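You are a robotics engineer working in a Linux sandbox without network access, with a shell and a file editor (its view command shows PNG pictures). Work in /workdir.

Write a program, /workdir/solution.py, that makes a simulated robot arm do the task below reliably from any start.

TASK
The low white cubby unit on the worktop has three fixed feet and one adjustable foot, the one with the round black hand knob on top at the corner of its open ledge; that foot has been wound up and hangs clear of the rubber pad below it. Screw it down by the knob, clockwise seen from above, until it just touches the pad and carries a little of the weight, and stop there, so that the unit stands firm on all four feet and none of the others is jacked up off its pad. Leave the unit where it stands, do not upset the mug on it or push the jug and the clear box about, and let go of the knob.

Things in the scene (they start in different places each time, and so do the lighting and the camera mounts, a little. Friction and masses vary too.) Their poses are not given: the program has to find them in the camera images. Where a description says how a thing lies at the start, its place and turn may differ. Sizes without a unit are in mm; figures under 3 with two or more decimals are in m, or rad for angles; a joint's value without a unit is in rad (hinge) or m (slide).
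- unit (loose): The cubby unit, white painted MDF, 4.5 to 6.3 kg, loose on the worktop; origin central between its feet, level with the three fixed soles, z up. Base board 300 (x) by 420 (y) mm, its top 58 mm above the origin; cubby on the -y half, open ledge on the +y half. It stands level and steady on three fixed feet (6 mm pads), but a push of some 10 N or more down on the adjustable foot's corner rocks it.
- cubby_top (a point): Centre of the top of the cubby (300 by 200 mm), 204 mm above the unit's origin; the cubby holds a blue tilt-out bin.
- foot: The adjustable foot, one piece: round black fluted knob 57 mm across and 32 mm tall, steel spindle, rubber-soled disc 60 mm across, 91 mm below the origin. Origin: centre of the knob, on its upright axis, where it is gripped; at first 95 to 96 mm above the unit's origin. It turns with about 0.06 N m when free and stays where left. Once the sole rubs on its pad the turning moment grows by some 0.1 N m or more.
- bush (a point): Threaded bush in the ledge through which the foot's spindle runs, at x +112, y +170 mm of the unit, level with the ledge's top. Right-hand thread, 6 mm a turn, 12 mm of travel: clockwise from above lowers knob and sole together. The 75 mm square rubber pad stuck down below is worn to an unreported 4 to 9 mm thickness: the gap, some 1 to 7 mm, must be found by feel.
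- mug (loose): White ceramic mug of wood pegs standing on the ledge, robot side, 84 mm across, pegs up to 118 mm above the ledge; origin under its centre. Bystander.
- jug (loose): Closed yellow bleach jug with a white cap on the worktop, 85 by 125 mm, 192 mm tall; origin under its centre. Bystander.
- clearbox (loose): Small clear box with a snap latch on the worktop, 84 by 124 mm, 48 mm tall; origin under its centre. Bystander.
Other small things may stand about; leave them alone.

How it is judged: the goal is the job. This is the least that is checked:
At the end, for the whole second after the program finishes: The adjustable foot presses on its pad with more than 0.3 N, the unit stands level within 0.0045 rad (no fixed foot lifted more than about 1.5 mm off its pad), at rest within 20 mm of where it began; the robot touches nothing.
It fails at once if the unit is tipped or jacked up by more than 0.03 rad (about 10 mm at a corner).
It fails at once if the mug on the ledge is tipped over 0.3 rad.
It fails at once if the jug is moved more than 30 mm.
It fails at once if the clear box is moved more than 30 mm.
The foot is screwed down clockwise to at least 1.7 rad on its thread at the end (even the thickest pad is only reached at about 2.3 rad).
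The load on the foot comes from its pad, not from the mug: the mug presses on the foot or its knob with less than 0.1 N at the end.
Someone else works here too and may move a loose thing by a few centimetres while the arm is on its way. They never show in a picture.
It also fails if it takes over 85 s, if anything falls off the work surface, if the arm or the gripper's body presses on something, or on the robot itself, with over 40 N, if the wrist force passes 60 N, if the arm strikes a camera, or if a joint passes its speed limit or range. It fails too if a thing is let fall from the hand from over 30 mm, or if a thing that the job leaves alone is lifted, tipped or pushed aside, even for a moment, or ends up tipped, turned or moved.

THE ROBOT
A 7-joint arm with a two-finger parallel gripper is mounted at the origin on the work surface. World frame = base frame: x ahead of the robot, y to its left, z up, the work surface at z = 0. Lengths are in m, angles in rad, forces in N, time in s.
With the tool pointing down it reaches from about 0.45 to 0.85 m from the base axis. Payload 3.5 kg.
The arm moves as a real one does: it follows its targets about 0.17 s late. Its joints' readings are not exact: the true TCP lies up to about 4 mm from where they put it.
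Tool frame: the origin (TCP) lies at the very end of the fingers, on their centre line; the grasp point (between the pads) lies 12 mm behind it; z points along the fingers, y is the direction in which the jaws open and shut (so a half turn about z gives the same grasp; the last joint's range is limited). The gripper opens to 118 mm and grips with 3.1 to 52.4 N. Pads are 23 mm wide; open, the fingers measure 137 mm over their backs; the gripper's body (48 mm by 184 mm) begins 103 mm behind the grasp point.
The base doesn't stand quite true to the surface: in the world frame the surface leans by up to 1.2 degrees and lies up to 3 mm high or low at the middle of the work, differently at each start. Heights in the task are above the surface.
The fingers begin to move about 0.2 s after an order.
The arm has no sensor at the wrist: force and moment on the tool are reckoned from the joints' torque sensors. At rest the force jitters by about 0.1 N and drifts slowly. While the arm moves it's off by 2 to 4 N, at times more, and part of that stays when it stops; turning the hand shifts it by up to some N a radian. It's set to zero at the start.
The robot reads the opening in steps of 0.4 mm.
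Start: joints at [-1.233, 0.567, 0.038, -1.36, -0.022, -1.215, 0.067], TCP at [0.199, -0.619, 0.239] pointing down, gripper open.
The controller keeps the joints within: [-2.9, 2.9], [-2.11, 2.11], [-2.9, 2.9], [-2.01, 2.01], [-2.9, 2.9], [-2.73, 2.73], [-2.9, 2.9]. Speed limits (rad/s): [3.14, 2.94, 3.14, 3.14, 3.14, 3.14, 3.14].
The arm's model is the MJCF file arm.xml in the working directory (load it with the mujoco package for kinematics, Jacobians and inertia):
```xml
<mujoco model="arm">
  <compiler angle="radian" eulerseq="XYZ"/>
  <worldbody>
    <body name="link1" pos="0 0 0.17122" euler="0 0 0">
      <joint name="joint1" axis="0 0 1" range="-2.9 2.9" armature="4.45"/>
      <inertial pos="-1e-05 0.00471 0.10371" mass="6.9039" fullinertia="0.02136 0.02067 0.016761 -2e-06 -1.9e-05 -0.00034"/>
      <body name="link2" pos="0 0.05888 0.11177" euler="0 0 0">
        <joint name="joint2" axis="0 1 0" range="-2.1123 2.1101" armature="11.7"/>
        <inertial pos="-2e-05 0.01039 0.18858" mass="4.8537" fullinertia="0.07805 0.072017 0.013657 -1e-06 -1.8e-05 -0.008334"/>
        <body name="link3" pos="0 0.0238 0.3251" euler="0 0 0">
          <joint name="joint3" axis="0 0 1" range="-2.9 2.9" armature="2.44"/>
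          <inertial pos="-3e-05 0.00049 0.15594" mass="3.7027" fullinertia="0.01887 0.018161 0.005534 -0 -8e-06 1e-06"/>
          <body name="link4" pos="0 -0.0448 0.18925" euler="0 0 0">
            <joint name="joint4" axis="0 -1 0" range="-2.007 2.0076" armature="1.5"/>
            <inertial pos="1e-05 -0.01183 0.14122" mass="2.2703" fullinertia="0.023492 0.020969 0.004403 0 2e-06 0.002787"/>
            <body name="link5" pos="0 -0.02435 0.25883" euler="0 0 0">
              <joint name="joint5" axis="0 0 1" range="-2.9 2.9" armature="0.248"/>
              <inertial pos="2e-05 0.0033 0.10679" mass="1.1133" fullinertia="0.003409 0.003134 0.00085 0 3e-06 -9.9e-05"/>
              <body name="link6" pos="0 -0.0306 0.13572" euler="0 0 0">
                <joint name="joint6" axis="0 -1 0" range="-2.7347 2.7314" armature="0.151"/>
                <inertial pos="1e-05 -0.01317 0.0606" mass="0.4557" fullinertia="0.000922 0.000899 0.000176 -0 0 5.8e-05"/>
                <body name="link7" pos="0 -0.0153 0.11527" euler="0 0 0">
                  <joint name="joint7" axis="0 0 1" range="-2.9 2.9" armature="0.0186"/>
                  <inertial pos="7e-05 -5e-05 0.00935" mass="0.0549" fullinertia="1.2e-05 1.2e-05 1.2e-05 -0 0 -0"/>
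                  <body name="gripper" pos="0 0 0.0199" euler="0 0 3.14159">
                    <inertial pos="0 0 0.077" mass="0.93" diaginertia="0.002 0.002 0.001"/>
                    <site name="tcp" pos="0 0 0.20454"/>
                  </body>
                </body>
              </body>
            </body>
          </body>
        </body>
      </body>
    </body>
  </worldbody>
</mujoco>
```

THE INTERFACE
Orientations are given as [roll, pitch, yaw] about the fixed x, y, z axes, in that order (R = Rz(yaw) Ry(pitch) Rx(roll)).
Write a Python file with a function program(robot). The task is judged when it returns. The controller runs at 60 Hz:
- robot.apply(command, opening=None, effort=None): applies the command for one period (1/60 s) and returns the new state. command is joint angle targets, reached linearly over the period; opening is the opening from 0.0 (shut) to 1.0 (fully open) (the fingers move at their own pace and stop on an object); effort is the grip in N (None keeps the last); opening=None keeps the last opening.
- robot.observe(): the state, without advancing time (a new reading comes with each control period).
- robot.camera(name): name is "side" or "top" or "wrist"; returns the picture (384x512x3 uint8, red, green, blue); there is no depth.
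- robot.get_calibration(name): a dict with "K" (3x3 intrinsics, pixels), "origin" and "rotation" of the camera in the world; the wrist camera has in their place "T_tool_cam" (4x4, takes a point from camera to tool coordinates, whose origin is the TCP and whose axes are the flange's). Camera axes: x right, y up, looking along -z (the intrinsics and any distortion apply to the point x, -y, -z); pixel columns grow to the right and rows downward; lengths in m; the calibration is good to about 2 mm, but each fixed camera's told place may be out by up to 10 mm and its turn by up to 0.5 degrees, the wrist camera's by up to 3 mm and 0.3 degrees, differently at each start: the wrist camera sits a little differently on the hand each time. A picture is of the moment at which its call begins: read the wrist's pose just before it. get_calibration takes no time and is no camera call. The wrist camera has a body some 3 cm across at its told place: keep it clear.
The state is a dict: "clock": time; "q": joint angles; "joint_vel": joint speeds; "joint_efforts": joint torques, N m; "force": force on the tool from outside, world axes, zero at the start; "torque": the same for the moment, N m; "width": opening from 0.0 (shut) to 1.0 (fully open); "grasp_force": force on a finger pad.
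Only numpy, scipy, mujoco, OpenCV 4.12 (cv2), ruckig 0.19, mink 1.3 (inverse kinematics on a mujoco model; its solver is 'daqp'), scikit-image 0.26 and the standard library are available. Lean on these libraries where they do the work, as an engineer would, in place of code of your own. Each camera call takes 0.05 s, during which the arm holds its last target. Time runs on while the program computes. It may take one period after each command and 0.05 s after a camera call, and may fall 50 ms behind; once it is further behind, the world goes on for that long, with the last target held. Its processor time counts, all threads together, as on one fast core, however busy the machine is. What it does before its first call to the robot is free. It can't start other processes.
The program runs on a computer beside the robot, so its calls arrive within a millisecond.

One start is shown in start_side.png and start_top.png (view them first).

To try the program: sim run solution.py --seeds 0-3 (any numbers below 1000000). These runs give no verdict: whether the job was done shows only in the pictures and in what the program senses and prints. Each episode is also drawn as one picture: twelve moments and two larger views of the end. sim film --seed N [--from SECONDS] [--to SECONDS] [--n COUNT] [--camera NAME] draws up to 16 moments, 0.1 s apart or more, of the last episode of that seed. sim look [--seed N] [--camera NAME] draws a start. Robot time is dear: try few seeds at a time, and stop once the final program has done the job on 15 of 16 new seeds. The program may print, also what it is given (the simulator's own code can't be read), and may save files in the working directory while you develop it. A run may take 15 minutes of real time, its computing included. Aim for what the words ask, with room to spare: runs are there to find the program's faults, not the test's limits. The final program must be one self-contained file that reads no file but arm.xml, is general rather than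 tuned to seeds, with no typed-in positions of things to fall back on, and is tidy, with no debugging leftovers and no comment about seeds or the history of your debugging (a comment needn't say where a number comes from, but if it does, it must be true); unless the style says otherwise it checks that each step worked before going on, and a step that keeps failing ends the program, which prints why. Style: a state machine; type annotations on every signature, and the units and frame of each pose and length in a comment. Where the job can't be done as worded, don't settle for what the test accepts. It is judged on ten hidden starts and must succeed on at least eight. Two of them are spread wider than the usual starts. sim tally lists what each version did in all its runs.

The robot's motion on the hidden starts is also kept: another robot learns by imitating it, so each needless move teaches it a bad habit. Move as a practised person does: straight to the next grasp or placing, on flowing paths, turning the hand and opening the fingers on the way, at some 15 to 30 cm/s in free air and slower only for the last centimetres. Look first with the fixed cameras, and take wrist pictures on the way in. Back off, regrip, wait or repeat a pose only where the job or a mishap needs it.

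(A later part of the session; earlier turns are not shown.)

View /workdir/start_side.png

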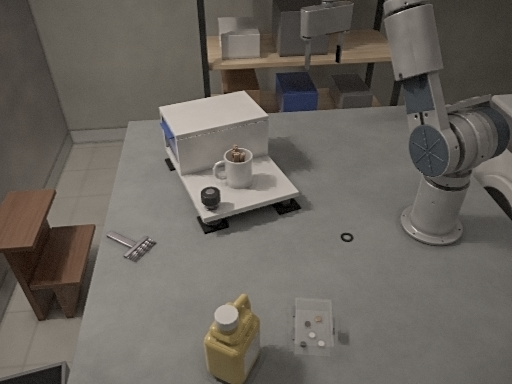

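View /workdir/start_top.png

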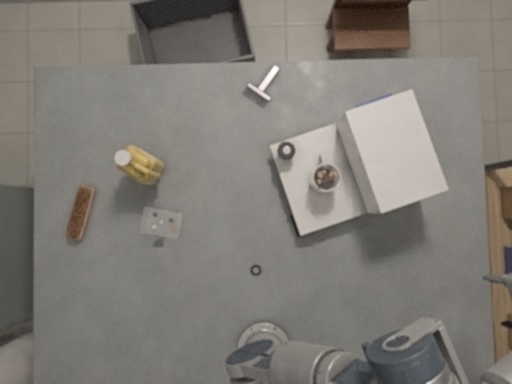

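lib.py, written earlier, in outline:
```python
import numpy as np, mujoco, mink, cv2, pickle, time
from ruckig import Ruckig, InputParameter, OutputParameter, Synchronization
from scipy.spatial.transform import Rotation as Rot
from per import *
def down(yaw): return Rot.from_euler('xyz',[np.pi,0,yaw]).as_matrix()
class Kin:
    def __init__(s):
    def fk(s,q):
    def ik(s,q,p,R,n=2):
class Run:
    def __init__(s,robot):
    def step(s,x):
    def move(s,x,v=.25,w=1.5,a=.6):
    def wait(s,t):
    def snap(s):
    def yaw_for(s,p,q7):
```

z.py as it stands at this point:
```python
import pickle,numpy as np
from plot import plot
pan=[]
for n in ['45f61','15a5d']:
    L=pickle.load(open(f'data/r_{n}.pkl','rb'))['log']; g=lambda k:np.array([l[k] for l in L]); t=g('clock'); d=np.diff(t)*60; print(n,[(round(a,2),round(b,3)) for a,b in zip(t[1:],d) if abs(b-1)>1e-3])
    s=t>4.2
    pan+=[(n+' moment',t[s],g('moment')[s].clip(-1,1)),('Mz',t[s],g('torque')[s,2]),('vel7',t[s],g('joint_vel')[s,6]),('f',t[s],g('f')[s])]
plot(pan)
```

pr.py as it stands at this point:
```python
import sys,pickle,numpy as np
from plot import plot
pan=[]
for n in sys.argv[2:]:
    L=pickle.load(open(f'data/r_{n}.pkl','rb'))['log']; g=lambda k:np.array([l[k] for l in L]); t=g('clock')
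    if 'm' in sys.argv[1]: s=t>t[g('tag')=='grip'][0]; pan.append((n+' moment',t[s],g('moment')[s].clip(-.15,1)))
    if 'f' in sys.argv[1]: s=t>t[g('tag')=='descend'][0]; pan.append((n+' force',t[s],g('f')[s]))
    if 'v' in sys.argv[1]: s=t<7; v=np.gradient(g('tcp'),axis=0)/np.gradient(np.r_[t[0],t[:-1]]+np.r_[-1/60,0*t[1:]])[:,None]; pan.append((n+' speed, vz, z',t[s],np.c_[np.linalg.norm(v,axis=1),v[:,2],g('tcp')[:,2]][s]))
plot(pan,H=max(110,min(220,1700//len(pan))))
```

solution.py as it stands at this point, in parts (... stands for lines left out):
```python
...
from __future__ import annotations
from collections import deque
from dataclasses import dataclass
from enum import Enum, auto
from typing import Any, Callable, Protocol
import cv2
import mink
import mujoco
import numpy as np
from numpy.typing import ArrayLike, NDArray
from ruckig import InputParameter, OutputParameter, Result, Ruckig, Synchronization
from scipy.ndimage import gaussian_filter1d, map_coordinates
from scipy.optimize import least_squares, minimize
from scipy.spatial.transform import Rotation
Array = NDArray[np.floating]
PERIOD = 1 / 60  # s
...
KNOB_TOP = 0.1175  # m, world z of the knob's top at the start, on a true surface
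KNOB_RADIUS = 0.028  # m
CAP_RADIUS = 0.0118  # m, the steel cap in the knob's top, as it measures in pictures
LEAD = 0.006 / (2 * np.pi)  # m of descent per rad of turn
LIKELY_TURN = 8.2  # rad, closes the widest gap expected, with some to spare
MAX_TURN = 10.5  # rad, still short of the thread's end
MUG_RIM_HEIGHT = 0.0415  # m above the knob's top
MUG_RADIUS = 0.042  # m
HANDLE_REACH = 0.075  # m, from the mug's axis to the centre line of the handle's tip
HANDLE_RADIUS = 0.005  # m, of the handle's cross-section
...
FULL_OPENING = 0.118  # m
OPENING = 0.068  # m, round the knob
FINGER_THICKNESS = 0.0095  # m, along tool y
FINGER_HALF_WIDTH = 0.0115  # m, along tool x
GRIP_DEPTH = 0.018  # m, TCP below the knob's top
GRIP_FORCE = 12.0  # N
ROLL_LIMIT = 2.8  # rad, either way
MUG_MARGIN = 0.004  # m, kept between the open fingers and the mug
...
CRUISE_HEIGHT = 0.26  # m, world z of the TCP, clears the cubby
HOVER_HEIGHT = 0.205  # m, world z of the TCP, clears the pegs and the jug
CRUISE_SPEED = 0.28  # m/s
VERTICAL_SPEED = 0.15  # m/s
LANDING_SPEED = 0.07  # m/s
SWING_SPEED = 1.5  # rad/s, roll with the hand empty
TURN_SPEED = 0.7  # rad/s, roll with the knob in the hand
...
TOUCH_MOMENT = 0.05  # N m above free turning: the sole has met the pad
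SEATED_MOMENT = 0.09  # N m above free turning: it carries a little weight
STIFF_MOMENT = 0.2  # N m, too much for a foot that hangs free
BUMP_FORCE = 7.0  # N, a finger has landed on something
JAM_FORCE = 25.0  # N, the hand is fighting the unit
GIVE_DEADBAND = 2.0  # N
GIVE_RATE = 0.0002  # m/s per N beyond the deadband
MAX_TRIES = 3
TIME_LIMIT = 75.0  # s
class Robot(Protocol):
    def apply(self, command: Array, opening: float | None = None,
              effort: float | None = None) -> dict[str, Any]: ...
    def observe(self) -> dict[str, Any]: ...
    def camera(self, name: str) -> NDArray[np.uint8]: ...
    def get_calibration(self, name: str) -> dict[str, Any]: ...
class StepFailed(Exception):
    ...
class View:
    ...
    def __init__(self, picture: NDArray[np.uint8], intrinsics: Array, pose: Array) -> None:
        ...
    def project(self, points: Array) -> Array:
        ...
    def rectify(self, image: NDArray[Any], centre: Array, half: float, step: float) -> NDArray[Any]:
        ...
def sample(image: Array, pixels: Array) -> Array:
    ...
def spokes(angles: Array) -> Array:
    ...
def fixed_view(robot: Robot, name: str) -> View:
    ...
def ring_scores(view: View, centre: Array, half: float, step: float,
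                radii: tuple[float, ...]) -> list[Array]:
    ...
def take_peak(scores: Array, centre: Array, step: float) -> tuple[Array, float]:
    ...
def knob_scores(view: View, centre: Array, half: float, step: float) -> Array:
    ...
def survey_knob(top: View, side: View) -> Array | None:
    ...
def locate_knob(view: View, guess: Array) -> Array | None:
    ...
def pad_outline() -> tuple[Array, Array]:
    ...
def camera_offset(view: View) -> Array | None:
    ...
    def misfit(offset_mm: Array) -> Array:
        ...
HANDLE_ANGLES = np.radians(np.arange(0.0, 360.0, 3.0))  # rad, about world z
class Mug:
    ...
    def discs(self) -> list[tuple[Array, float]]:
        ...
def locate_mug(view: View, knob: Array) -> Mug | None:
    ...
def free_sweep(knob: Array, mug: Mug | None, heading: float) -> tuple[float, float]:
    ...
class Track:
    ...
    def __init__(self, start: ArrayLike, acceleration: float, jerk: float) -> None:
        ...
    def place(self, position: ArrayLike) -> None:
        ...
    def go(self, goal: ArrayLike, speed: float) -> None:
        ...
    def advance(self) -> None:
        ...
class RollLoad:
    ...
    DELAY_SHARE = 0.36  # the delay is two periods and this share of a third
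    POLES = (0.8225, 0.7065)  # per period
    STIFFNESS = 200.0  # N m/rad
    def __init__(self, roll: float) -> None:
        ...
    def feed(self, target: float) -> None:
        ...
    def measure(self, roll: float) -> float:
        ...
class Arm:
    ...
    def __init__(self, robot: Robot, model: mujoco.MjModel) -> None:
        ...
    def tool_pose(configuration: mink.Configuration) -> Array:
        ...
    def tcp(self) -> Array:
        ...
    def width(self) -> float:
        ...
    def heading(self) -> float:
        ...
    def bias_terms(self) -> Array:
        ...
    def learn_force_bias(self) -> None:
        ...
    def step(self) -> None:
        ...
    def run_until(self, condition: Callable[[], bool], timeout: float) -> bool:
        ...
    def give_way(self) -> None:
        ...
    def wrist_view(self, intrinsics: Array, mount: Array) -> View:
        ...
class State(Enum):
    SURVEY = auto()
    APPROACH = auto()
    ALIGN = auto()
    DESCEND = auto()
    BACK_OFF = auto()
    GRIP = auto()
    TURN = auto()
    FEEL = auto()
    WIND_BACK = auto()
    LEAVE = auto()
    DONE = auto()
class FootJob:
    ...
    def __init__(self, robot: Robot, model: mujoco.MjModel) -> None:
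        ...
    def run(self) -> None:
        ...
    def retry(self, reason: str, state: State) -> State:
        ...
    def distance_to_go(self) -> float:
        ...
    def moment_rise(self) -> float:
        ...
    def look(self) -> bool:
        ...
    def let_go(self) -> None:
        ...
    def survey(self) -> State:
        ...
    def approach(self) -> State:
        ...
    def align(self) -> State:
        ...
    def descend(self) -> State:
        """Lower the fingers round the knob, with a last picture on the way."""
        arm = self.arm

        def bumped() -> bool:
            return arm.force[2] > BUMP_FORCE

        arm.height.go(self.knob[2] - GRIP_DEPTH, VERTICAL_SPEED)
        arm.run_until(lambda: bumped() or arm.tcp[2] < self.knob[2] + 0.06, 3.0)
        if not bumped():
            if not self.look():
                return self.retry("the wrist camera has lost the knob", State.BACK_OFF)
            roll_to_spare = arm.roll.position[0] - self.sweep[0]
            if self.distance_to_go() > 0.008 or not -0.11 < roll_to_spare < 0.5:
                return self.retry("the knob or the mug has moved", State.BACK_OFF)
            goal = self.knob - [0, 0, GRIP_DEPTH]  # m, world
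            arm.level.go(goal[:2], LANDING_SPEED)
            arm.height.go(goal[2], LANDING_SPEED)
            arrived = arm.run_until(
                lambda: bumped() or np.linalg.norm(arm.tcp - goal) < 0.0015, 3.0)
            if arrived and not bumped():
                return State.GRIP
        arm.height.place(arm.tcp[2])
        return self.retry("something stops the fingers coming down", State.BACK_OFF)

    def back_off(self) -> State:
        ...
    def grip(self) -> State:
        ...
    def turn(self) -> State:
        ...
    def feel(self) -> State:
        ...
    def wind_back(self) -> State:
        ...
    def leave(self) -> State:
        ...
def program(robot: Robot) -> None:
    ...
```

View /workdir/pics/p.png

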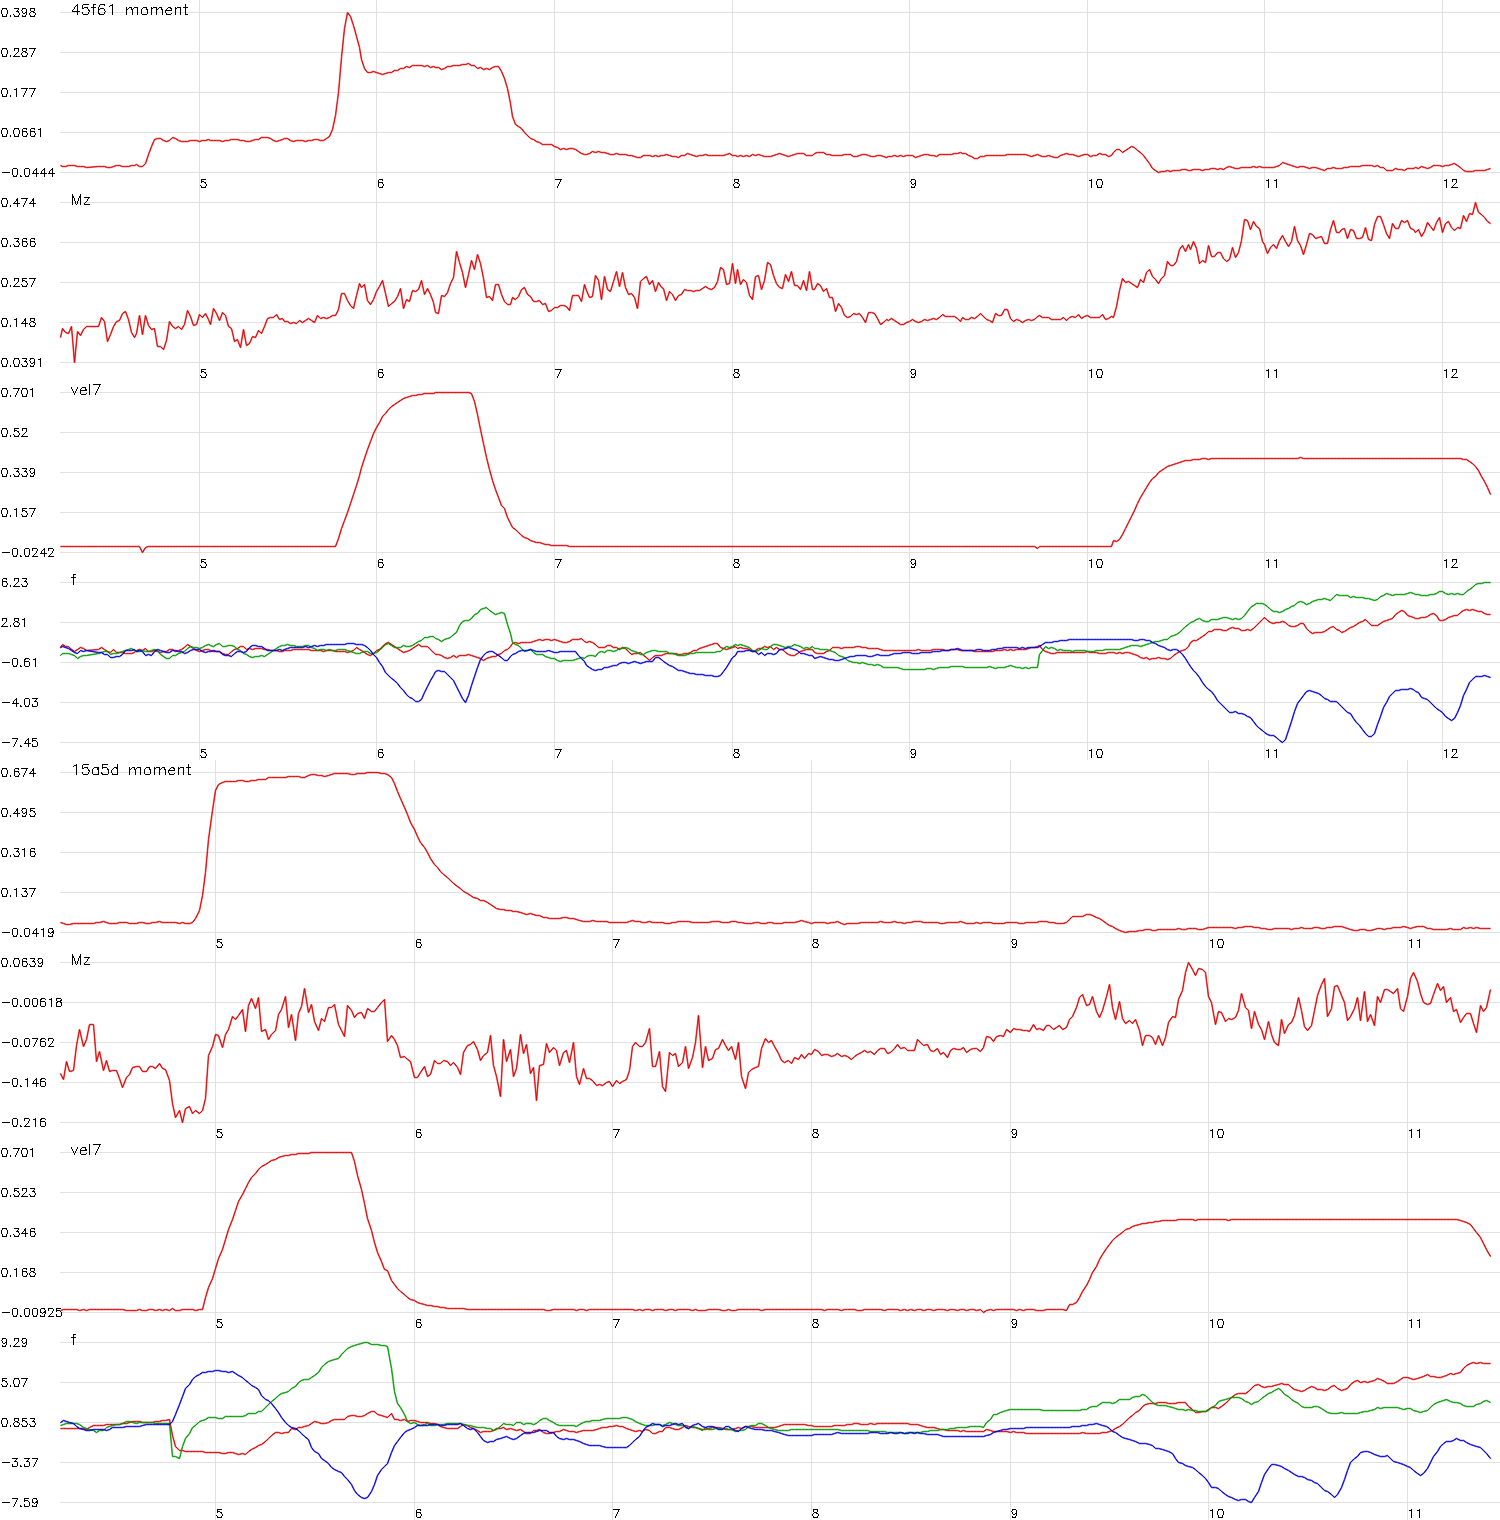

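```bash
cd /workdir; python - <<'E'
s=open('solution.py').read()
s=s.replace("""        arm.run_until(lambda: bumped() or arm.tcp[2] < self.knob[2] + 0.06, 3.0)
""","""        arm.run_until(lambda: bumped() or arm.height.position[0] < self.knob[2] + 0.06, 3.0)
        arm.height.go(self.knob[2] - GRIP_DEPTH, LANDING_SPEED)
        arm.run_until(lambda: bumped() or arm.tcp[2] < self.knob[2] + 0.03, 3.0)
""")
open('solution.py','w').write(s)
s=open('pr.py').read()
s=s.replace("""s=t>t[g('tag')=='grip'][0]; pan.append((n+' moment',t[s],g('moment')[s].clip(-.15,1)))""","""s=t>t[g('tag')=='grip'][0]-(99 if 'A' in sys.argv[1] else 0); pan.append((n+' moment, Mz',t[s],np.c_[g('moment'),mz][s].clip(-1.3,1.3)))""")
s=s.replace("    if 'm' in","""    R=np.array([K.fk(q)[:2,0] for q in g('q')]); A=np.c_[R,t*0+1]; tr=t<t[g('tag')=='descend'][0]; mz=g('torque')[:,2]; mz=uf(mz-A@np.linalg.lstsq(A[tr],mz[tr],rcond=None)[0],8)
    if 'm' in""").replace("pan=[]","from lib import Kin; K=Kin()\nfrom scipy.ndimage import uniform_filter1d as uf\npan=[]")
open('pr.py','w').write(s)
E
echo '{"set":{"STIFF_MOMENT":9,"TOUCH_MOMENT":0.28,"SEATED_MOMENT":0.1}}' > opt.json; sim run dev.py --seeds 4,5,11,85 | tee out.txt | grep -v drawn;  python pr.py mfA $(grep ' log ' out.txt | awk '{print $2}')
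```

View /workdir/pics/p.png

```text
seed 4: ran (14.5 s)
  peaks (forces smoothed over 0.04 s; joint_speed as a share of its limit): {'wrist_N': 9.17, 'joint_speed': 0.48}
  printed:
    look True [681.2 151.4 118.7] z 0.263 mug 91 [-2.8  2.8] 0.067s
    look True [680.7 151.6 118.6] z 0.258 mug 91 [-2.8  2.8] 0.067s
    look True [680.  151.9 119.2] z 0.148 mug 58 [-2.8  2.8] 0.032s
    The foot bears on its pad after 4.07 rad: the moment is up by 0.28 N m.
    survey@0.0 approach@0.0 align@3.4 descend@3.8 grip@5.5 turn@5.8 feel@11.8 leave@12.1 end 13.2
    offset [ 0.1  0.3 -0.2] free 0.217 shift [1.5 0.1 1.1]
    log 45f61
seed 5: ran (11.82 s)
  peaks (forces smoothed over 0.04 s; joint_speed as a share of its limit): {'wrist_N': 7.17, 'joint_speed': 0.48}
  printed:
    look True [653.9 140.  120.6] z 0.262 mug 39 [-1.55  0.6 ] 0.047s
    look True [653.3 140.6 119.5] z 0.258 mug 74 [-2.8  2.8] 0.047s
    look True [652.5 140.7 120.5] z 0.149 mug 63 [-2.8  2.8] 0.035s
    The foot bears on its pad after 2.25 rad: the moment is up by 0.28 N m.
    survey@0.0 approach@0.0 align@3.3 descend@3.8 grip@5.4 turn@5.7 feel@9.1 leave@9.4 end 10.5
    offset [-1.4 -0.4  0.5] free 0.232 shift [ 0.8  0.5 -0.1]
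    log 0ecc3
seed 11: ran (13.62 s)
  peaks (forces smoothed over 0.04 s; joint_speed as a share of its limit): {'wrist_N': 16.29, 'joint_speed': 0.48}
  printed:
    look True [593.5 -85.9 127.8] z 0.262 mug 35 [-0.85  0.95] 0.041s
    look True [596.  -84.8 122.7] z 0.257 mug 58 [-2.8  2.8] 0.049s
    look True [596.2 -86.6 118.6] z 0.152 mug 57 [-2.8  2.8] 0.034s
    The foot bears on its pad after 4.02 rad: the moment is up by 0.38 N m.
    survey@0.0 approach@0.0 align@2.5 descend@3.0 grip@4.7 turn@5.0 feel@10.9 leave@11.2 end 12.3
    offset [ 2.8 -0.6  0.8] free 0.352 shift [2.7 0.2 1.8]
    log 15a5d
seed 85: ran (32.43 s)
  peaks (forces smoothed over 0.04 s; joint_speed as a share of its limit): {'wrist_N': 9.87, 'joint_speed': 0.48}
  printed:
    look True [683.  -41.4 118.6] z 0.263 mug 51 [-2.8  2.8] 0.049s
    look True [682.8 -40.7 117.8] z 0.258 mug 51 [-2.8  2.8] 0.043s
    look True [681.8 -42.1 115.9] z 0.147 mug 50 [-2.8  2.8] 0.039s
    Giving up in TURN: the foot finds no pad within its travel.
    survey@0.0 approach@0.0 align@2.8 descend@3.2 grip@5.0 turn@5.3 feel@13.3 turn@13.7 feel@14.1 wind_back@14.3 grip@16.8 turn@17.1 feel@21.2 wind_back@21.4 grip@23.2 turn@23.5 feel@25.9 wind_back@26.1 grip@28.0 turn@28.3 feel@28.6 turn@28.9 leave@30.0 end 31.1
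    offset [ 2.4  0.3 -0.1] free 0.516 shift [-0.2 -0.9  3. ]
    log 4b680
4 run
```

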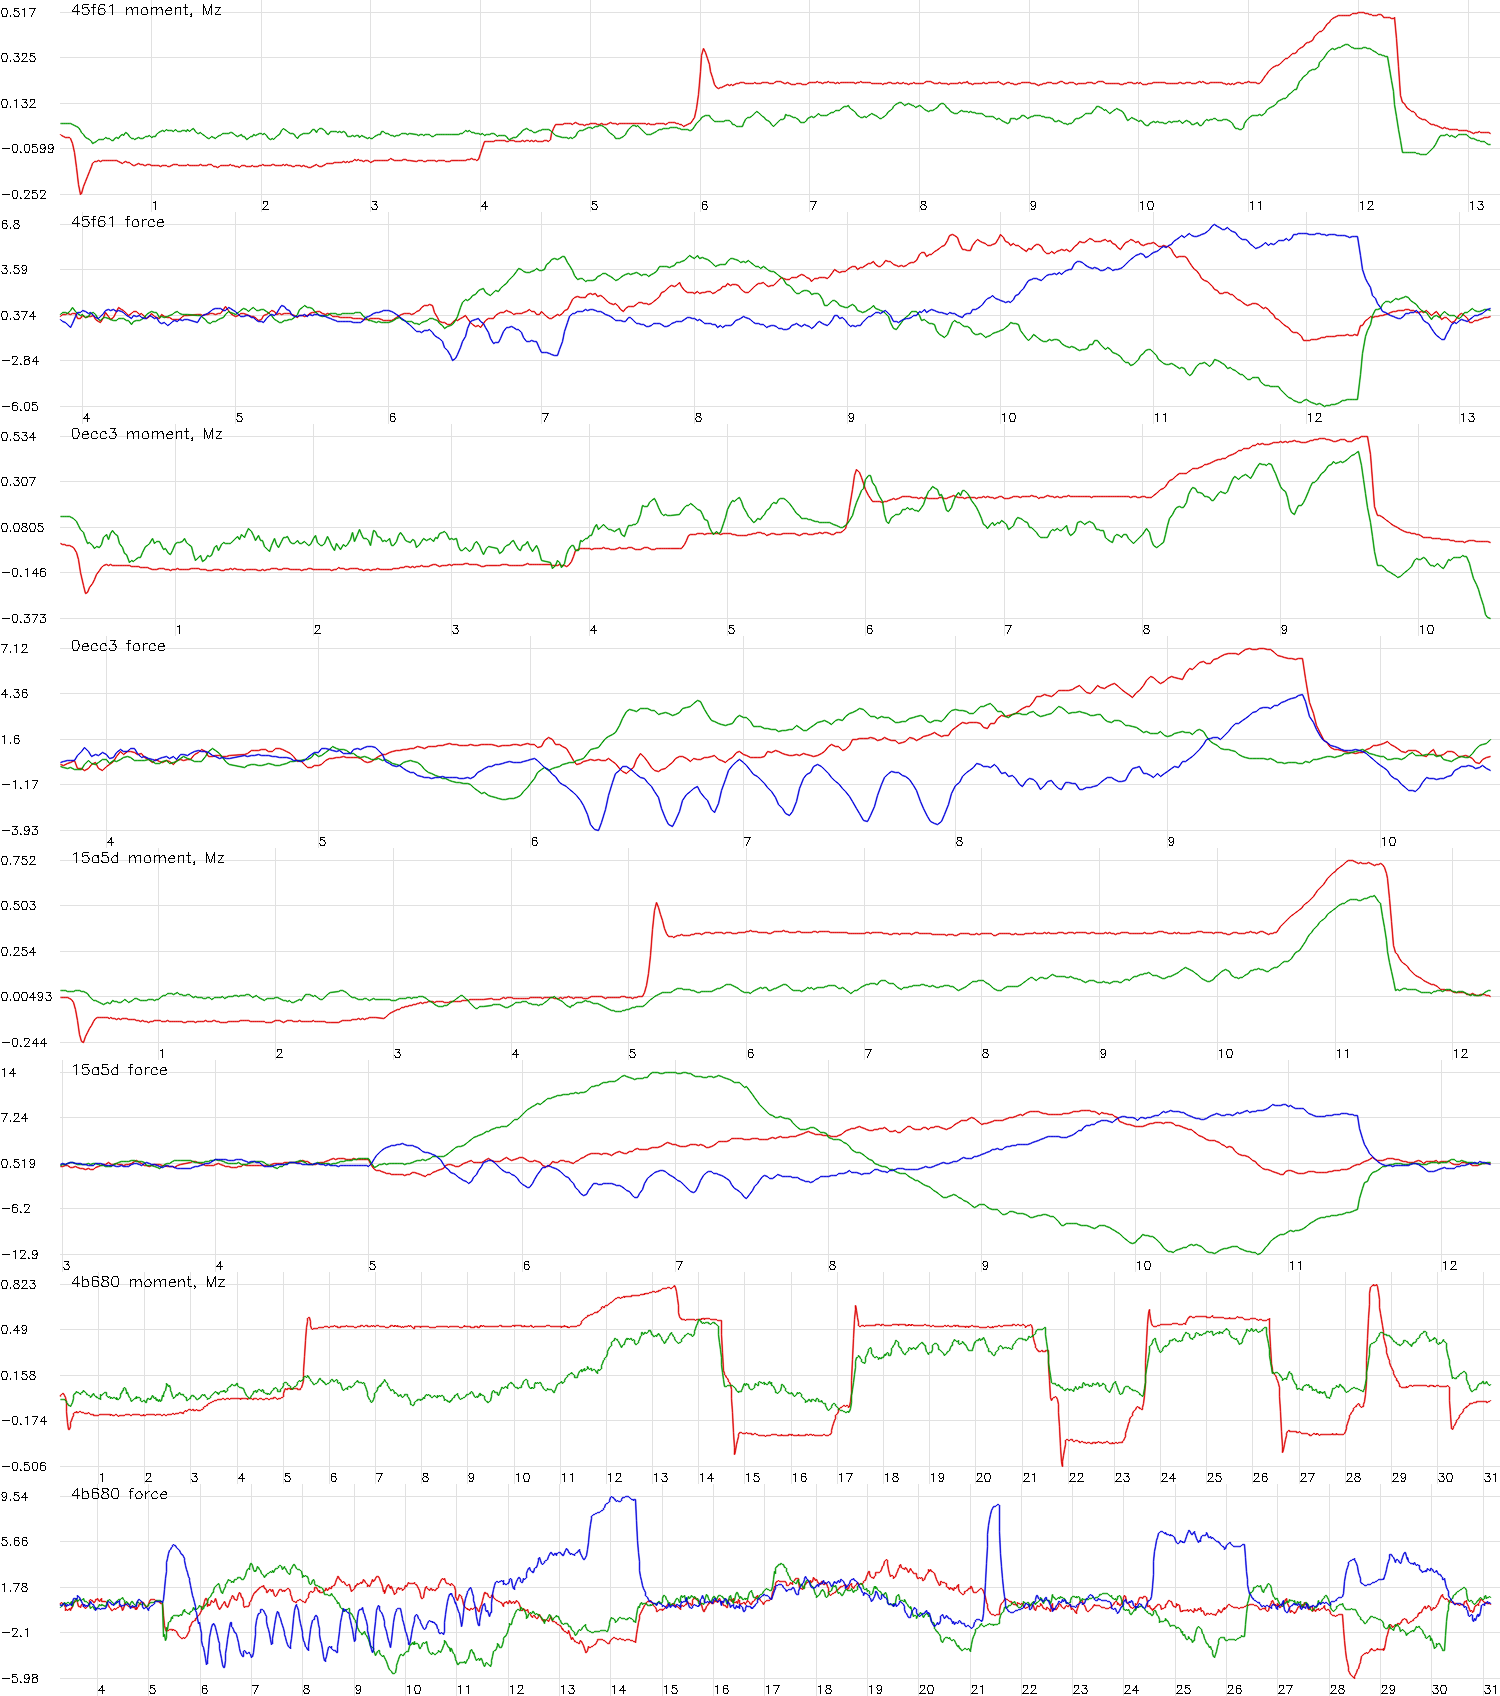

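```bash
cd /workdir; cat > z.py <<'E'
import pickle,numpy as np,cv2,solution as S
from lib import Kin
K=Kin()
for n in ['e3_148','e3_136','e3_208','e3_-48','e3_164','e2_-88']:
    d=pickle.load(open(f'data/{n}.pkl','rb')); I=d['cal']['K'];C=d['cal']['T_tool_cam'].copy()
    C[:3,3]+=S.camera_offset(S.View(d['pics'][0]['img'],I,C)); ia,ib=(3,4) if n[1]=='3' else (3,2)
    ks=[S.locate_knob(S.View(p['img'],I,p['T']@C),p['T'][:3,3]) for p in (d['pics'][ia],d['pics'][ib])]
    print(n,(d['pics'][ia]['T'][:3,:3].T@(ks[0]-ks[1])/2*1e3).round(2),((ks[0]+ks[1])/2*1e3).round(1))
E
python z.py
cat > pw.py <<'E'
import pickle,numpy as np,cv2,sys,solution as S
from lib import Kin
K=Kin(); rows=[]
for n in sys.argv[1:]:
    d=pickle.load(open(f'data/r_{n}.pkl','rb')); r=[]
    print(n,sorted({round(l['width']*118,1) for l in d['log'] if l['tag']=='turn'}))
    for p in [p for p in d['pics'] if 'knob' in p][:3]:
        v=S.View(p['img'],p['cal']['K'],K.fk(p['s']['q'])@p['mount']); im=p['img'].copy()
        cv2.drawMarker(im,tuple(v.project(p['knob']).round().astype(int)),(255,0,0),0,6)
        if p['discs']:
            cv2.drawMarker(im,tuple(v.project(p['discs'][0][0]).round().astype(int)),(0,255,0),0,8)
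            cv2.circle(im,tuple(v.project(p['discs'][-1][0]-[0,0,.044]).round().astype(int)),2,(0,0,255),-1)
        r.append(im[:300,:400])
    rows.append(np.hstack(r))
if len(rows)>4:
    if len(rows)%2: rows.append(rows[0]*0)
    rows=[cv2.resize(np.hstack(rows[i:i+2]),None,fx=.8,fy=.8,interpolation=cv2.INTER_AREA) for i in range(0,len(rows),2)]
cv2.imwrite('pics/z.png',np.vstack(rows)[...,::-1])
E
python pw.py 45f61 0ecc3 15a5d 4b680; python pr.py v 45f61 15a5d
```

View /workdir/pics/z.png

View /workdir/pics/p.png

```text
e3_148 [0.81 0.07 0.18] [680.8 151.9 119.4]
e3_136 [0.96 0.02 0.19] [653.5 140.6 120.6]
e3_208 [ 0.98  0.16 -1.14] [657.7 203.9 118.7]
e3_-48 [0.78 0.1  0.55] [682.5 -42.5 116.9]
e3_164 [ 1.29  0.17 -0.11] [616.4 170.9 122.1]
e2_-88 [1.13 0.37 0.13] [597.2 -87.7 118.7]
45f61 [55.6]
0ecc3 [55.6, 56.0]
15a5d [55.6]
4b680 [55.6, 56.0]
```

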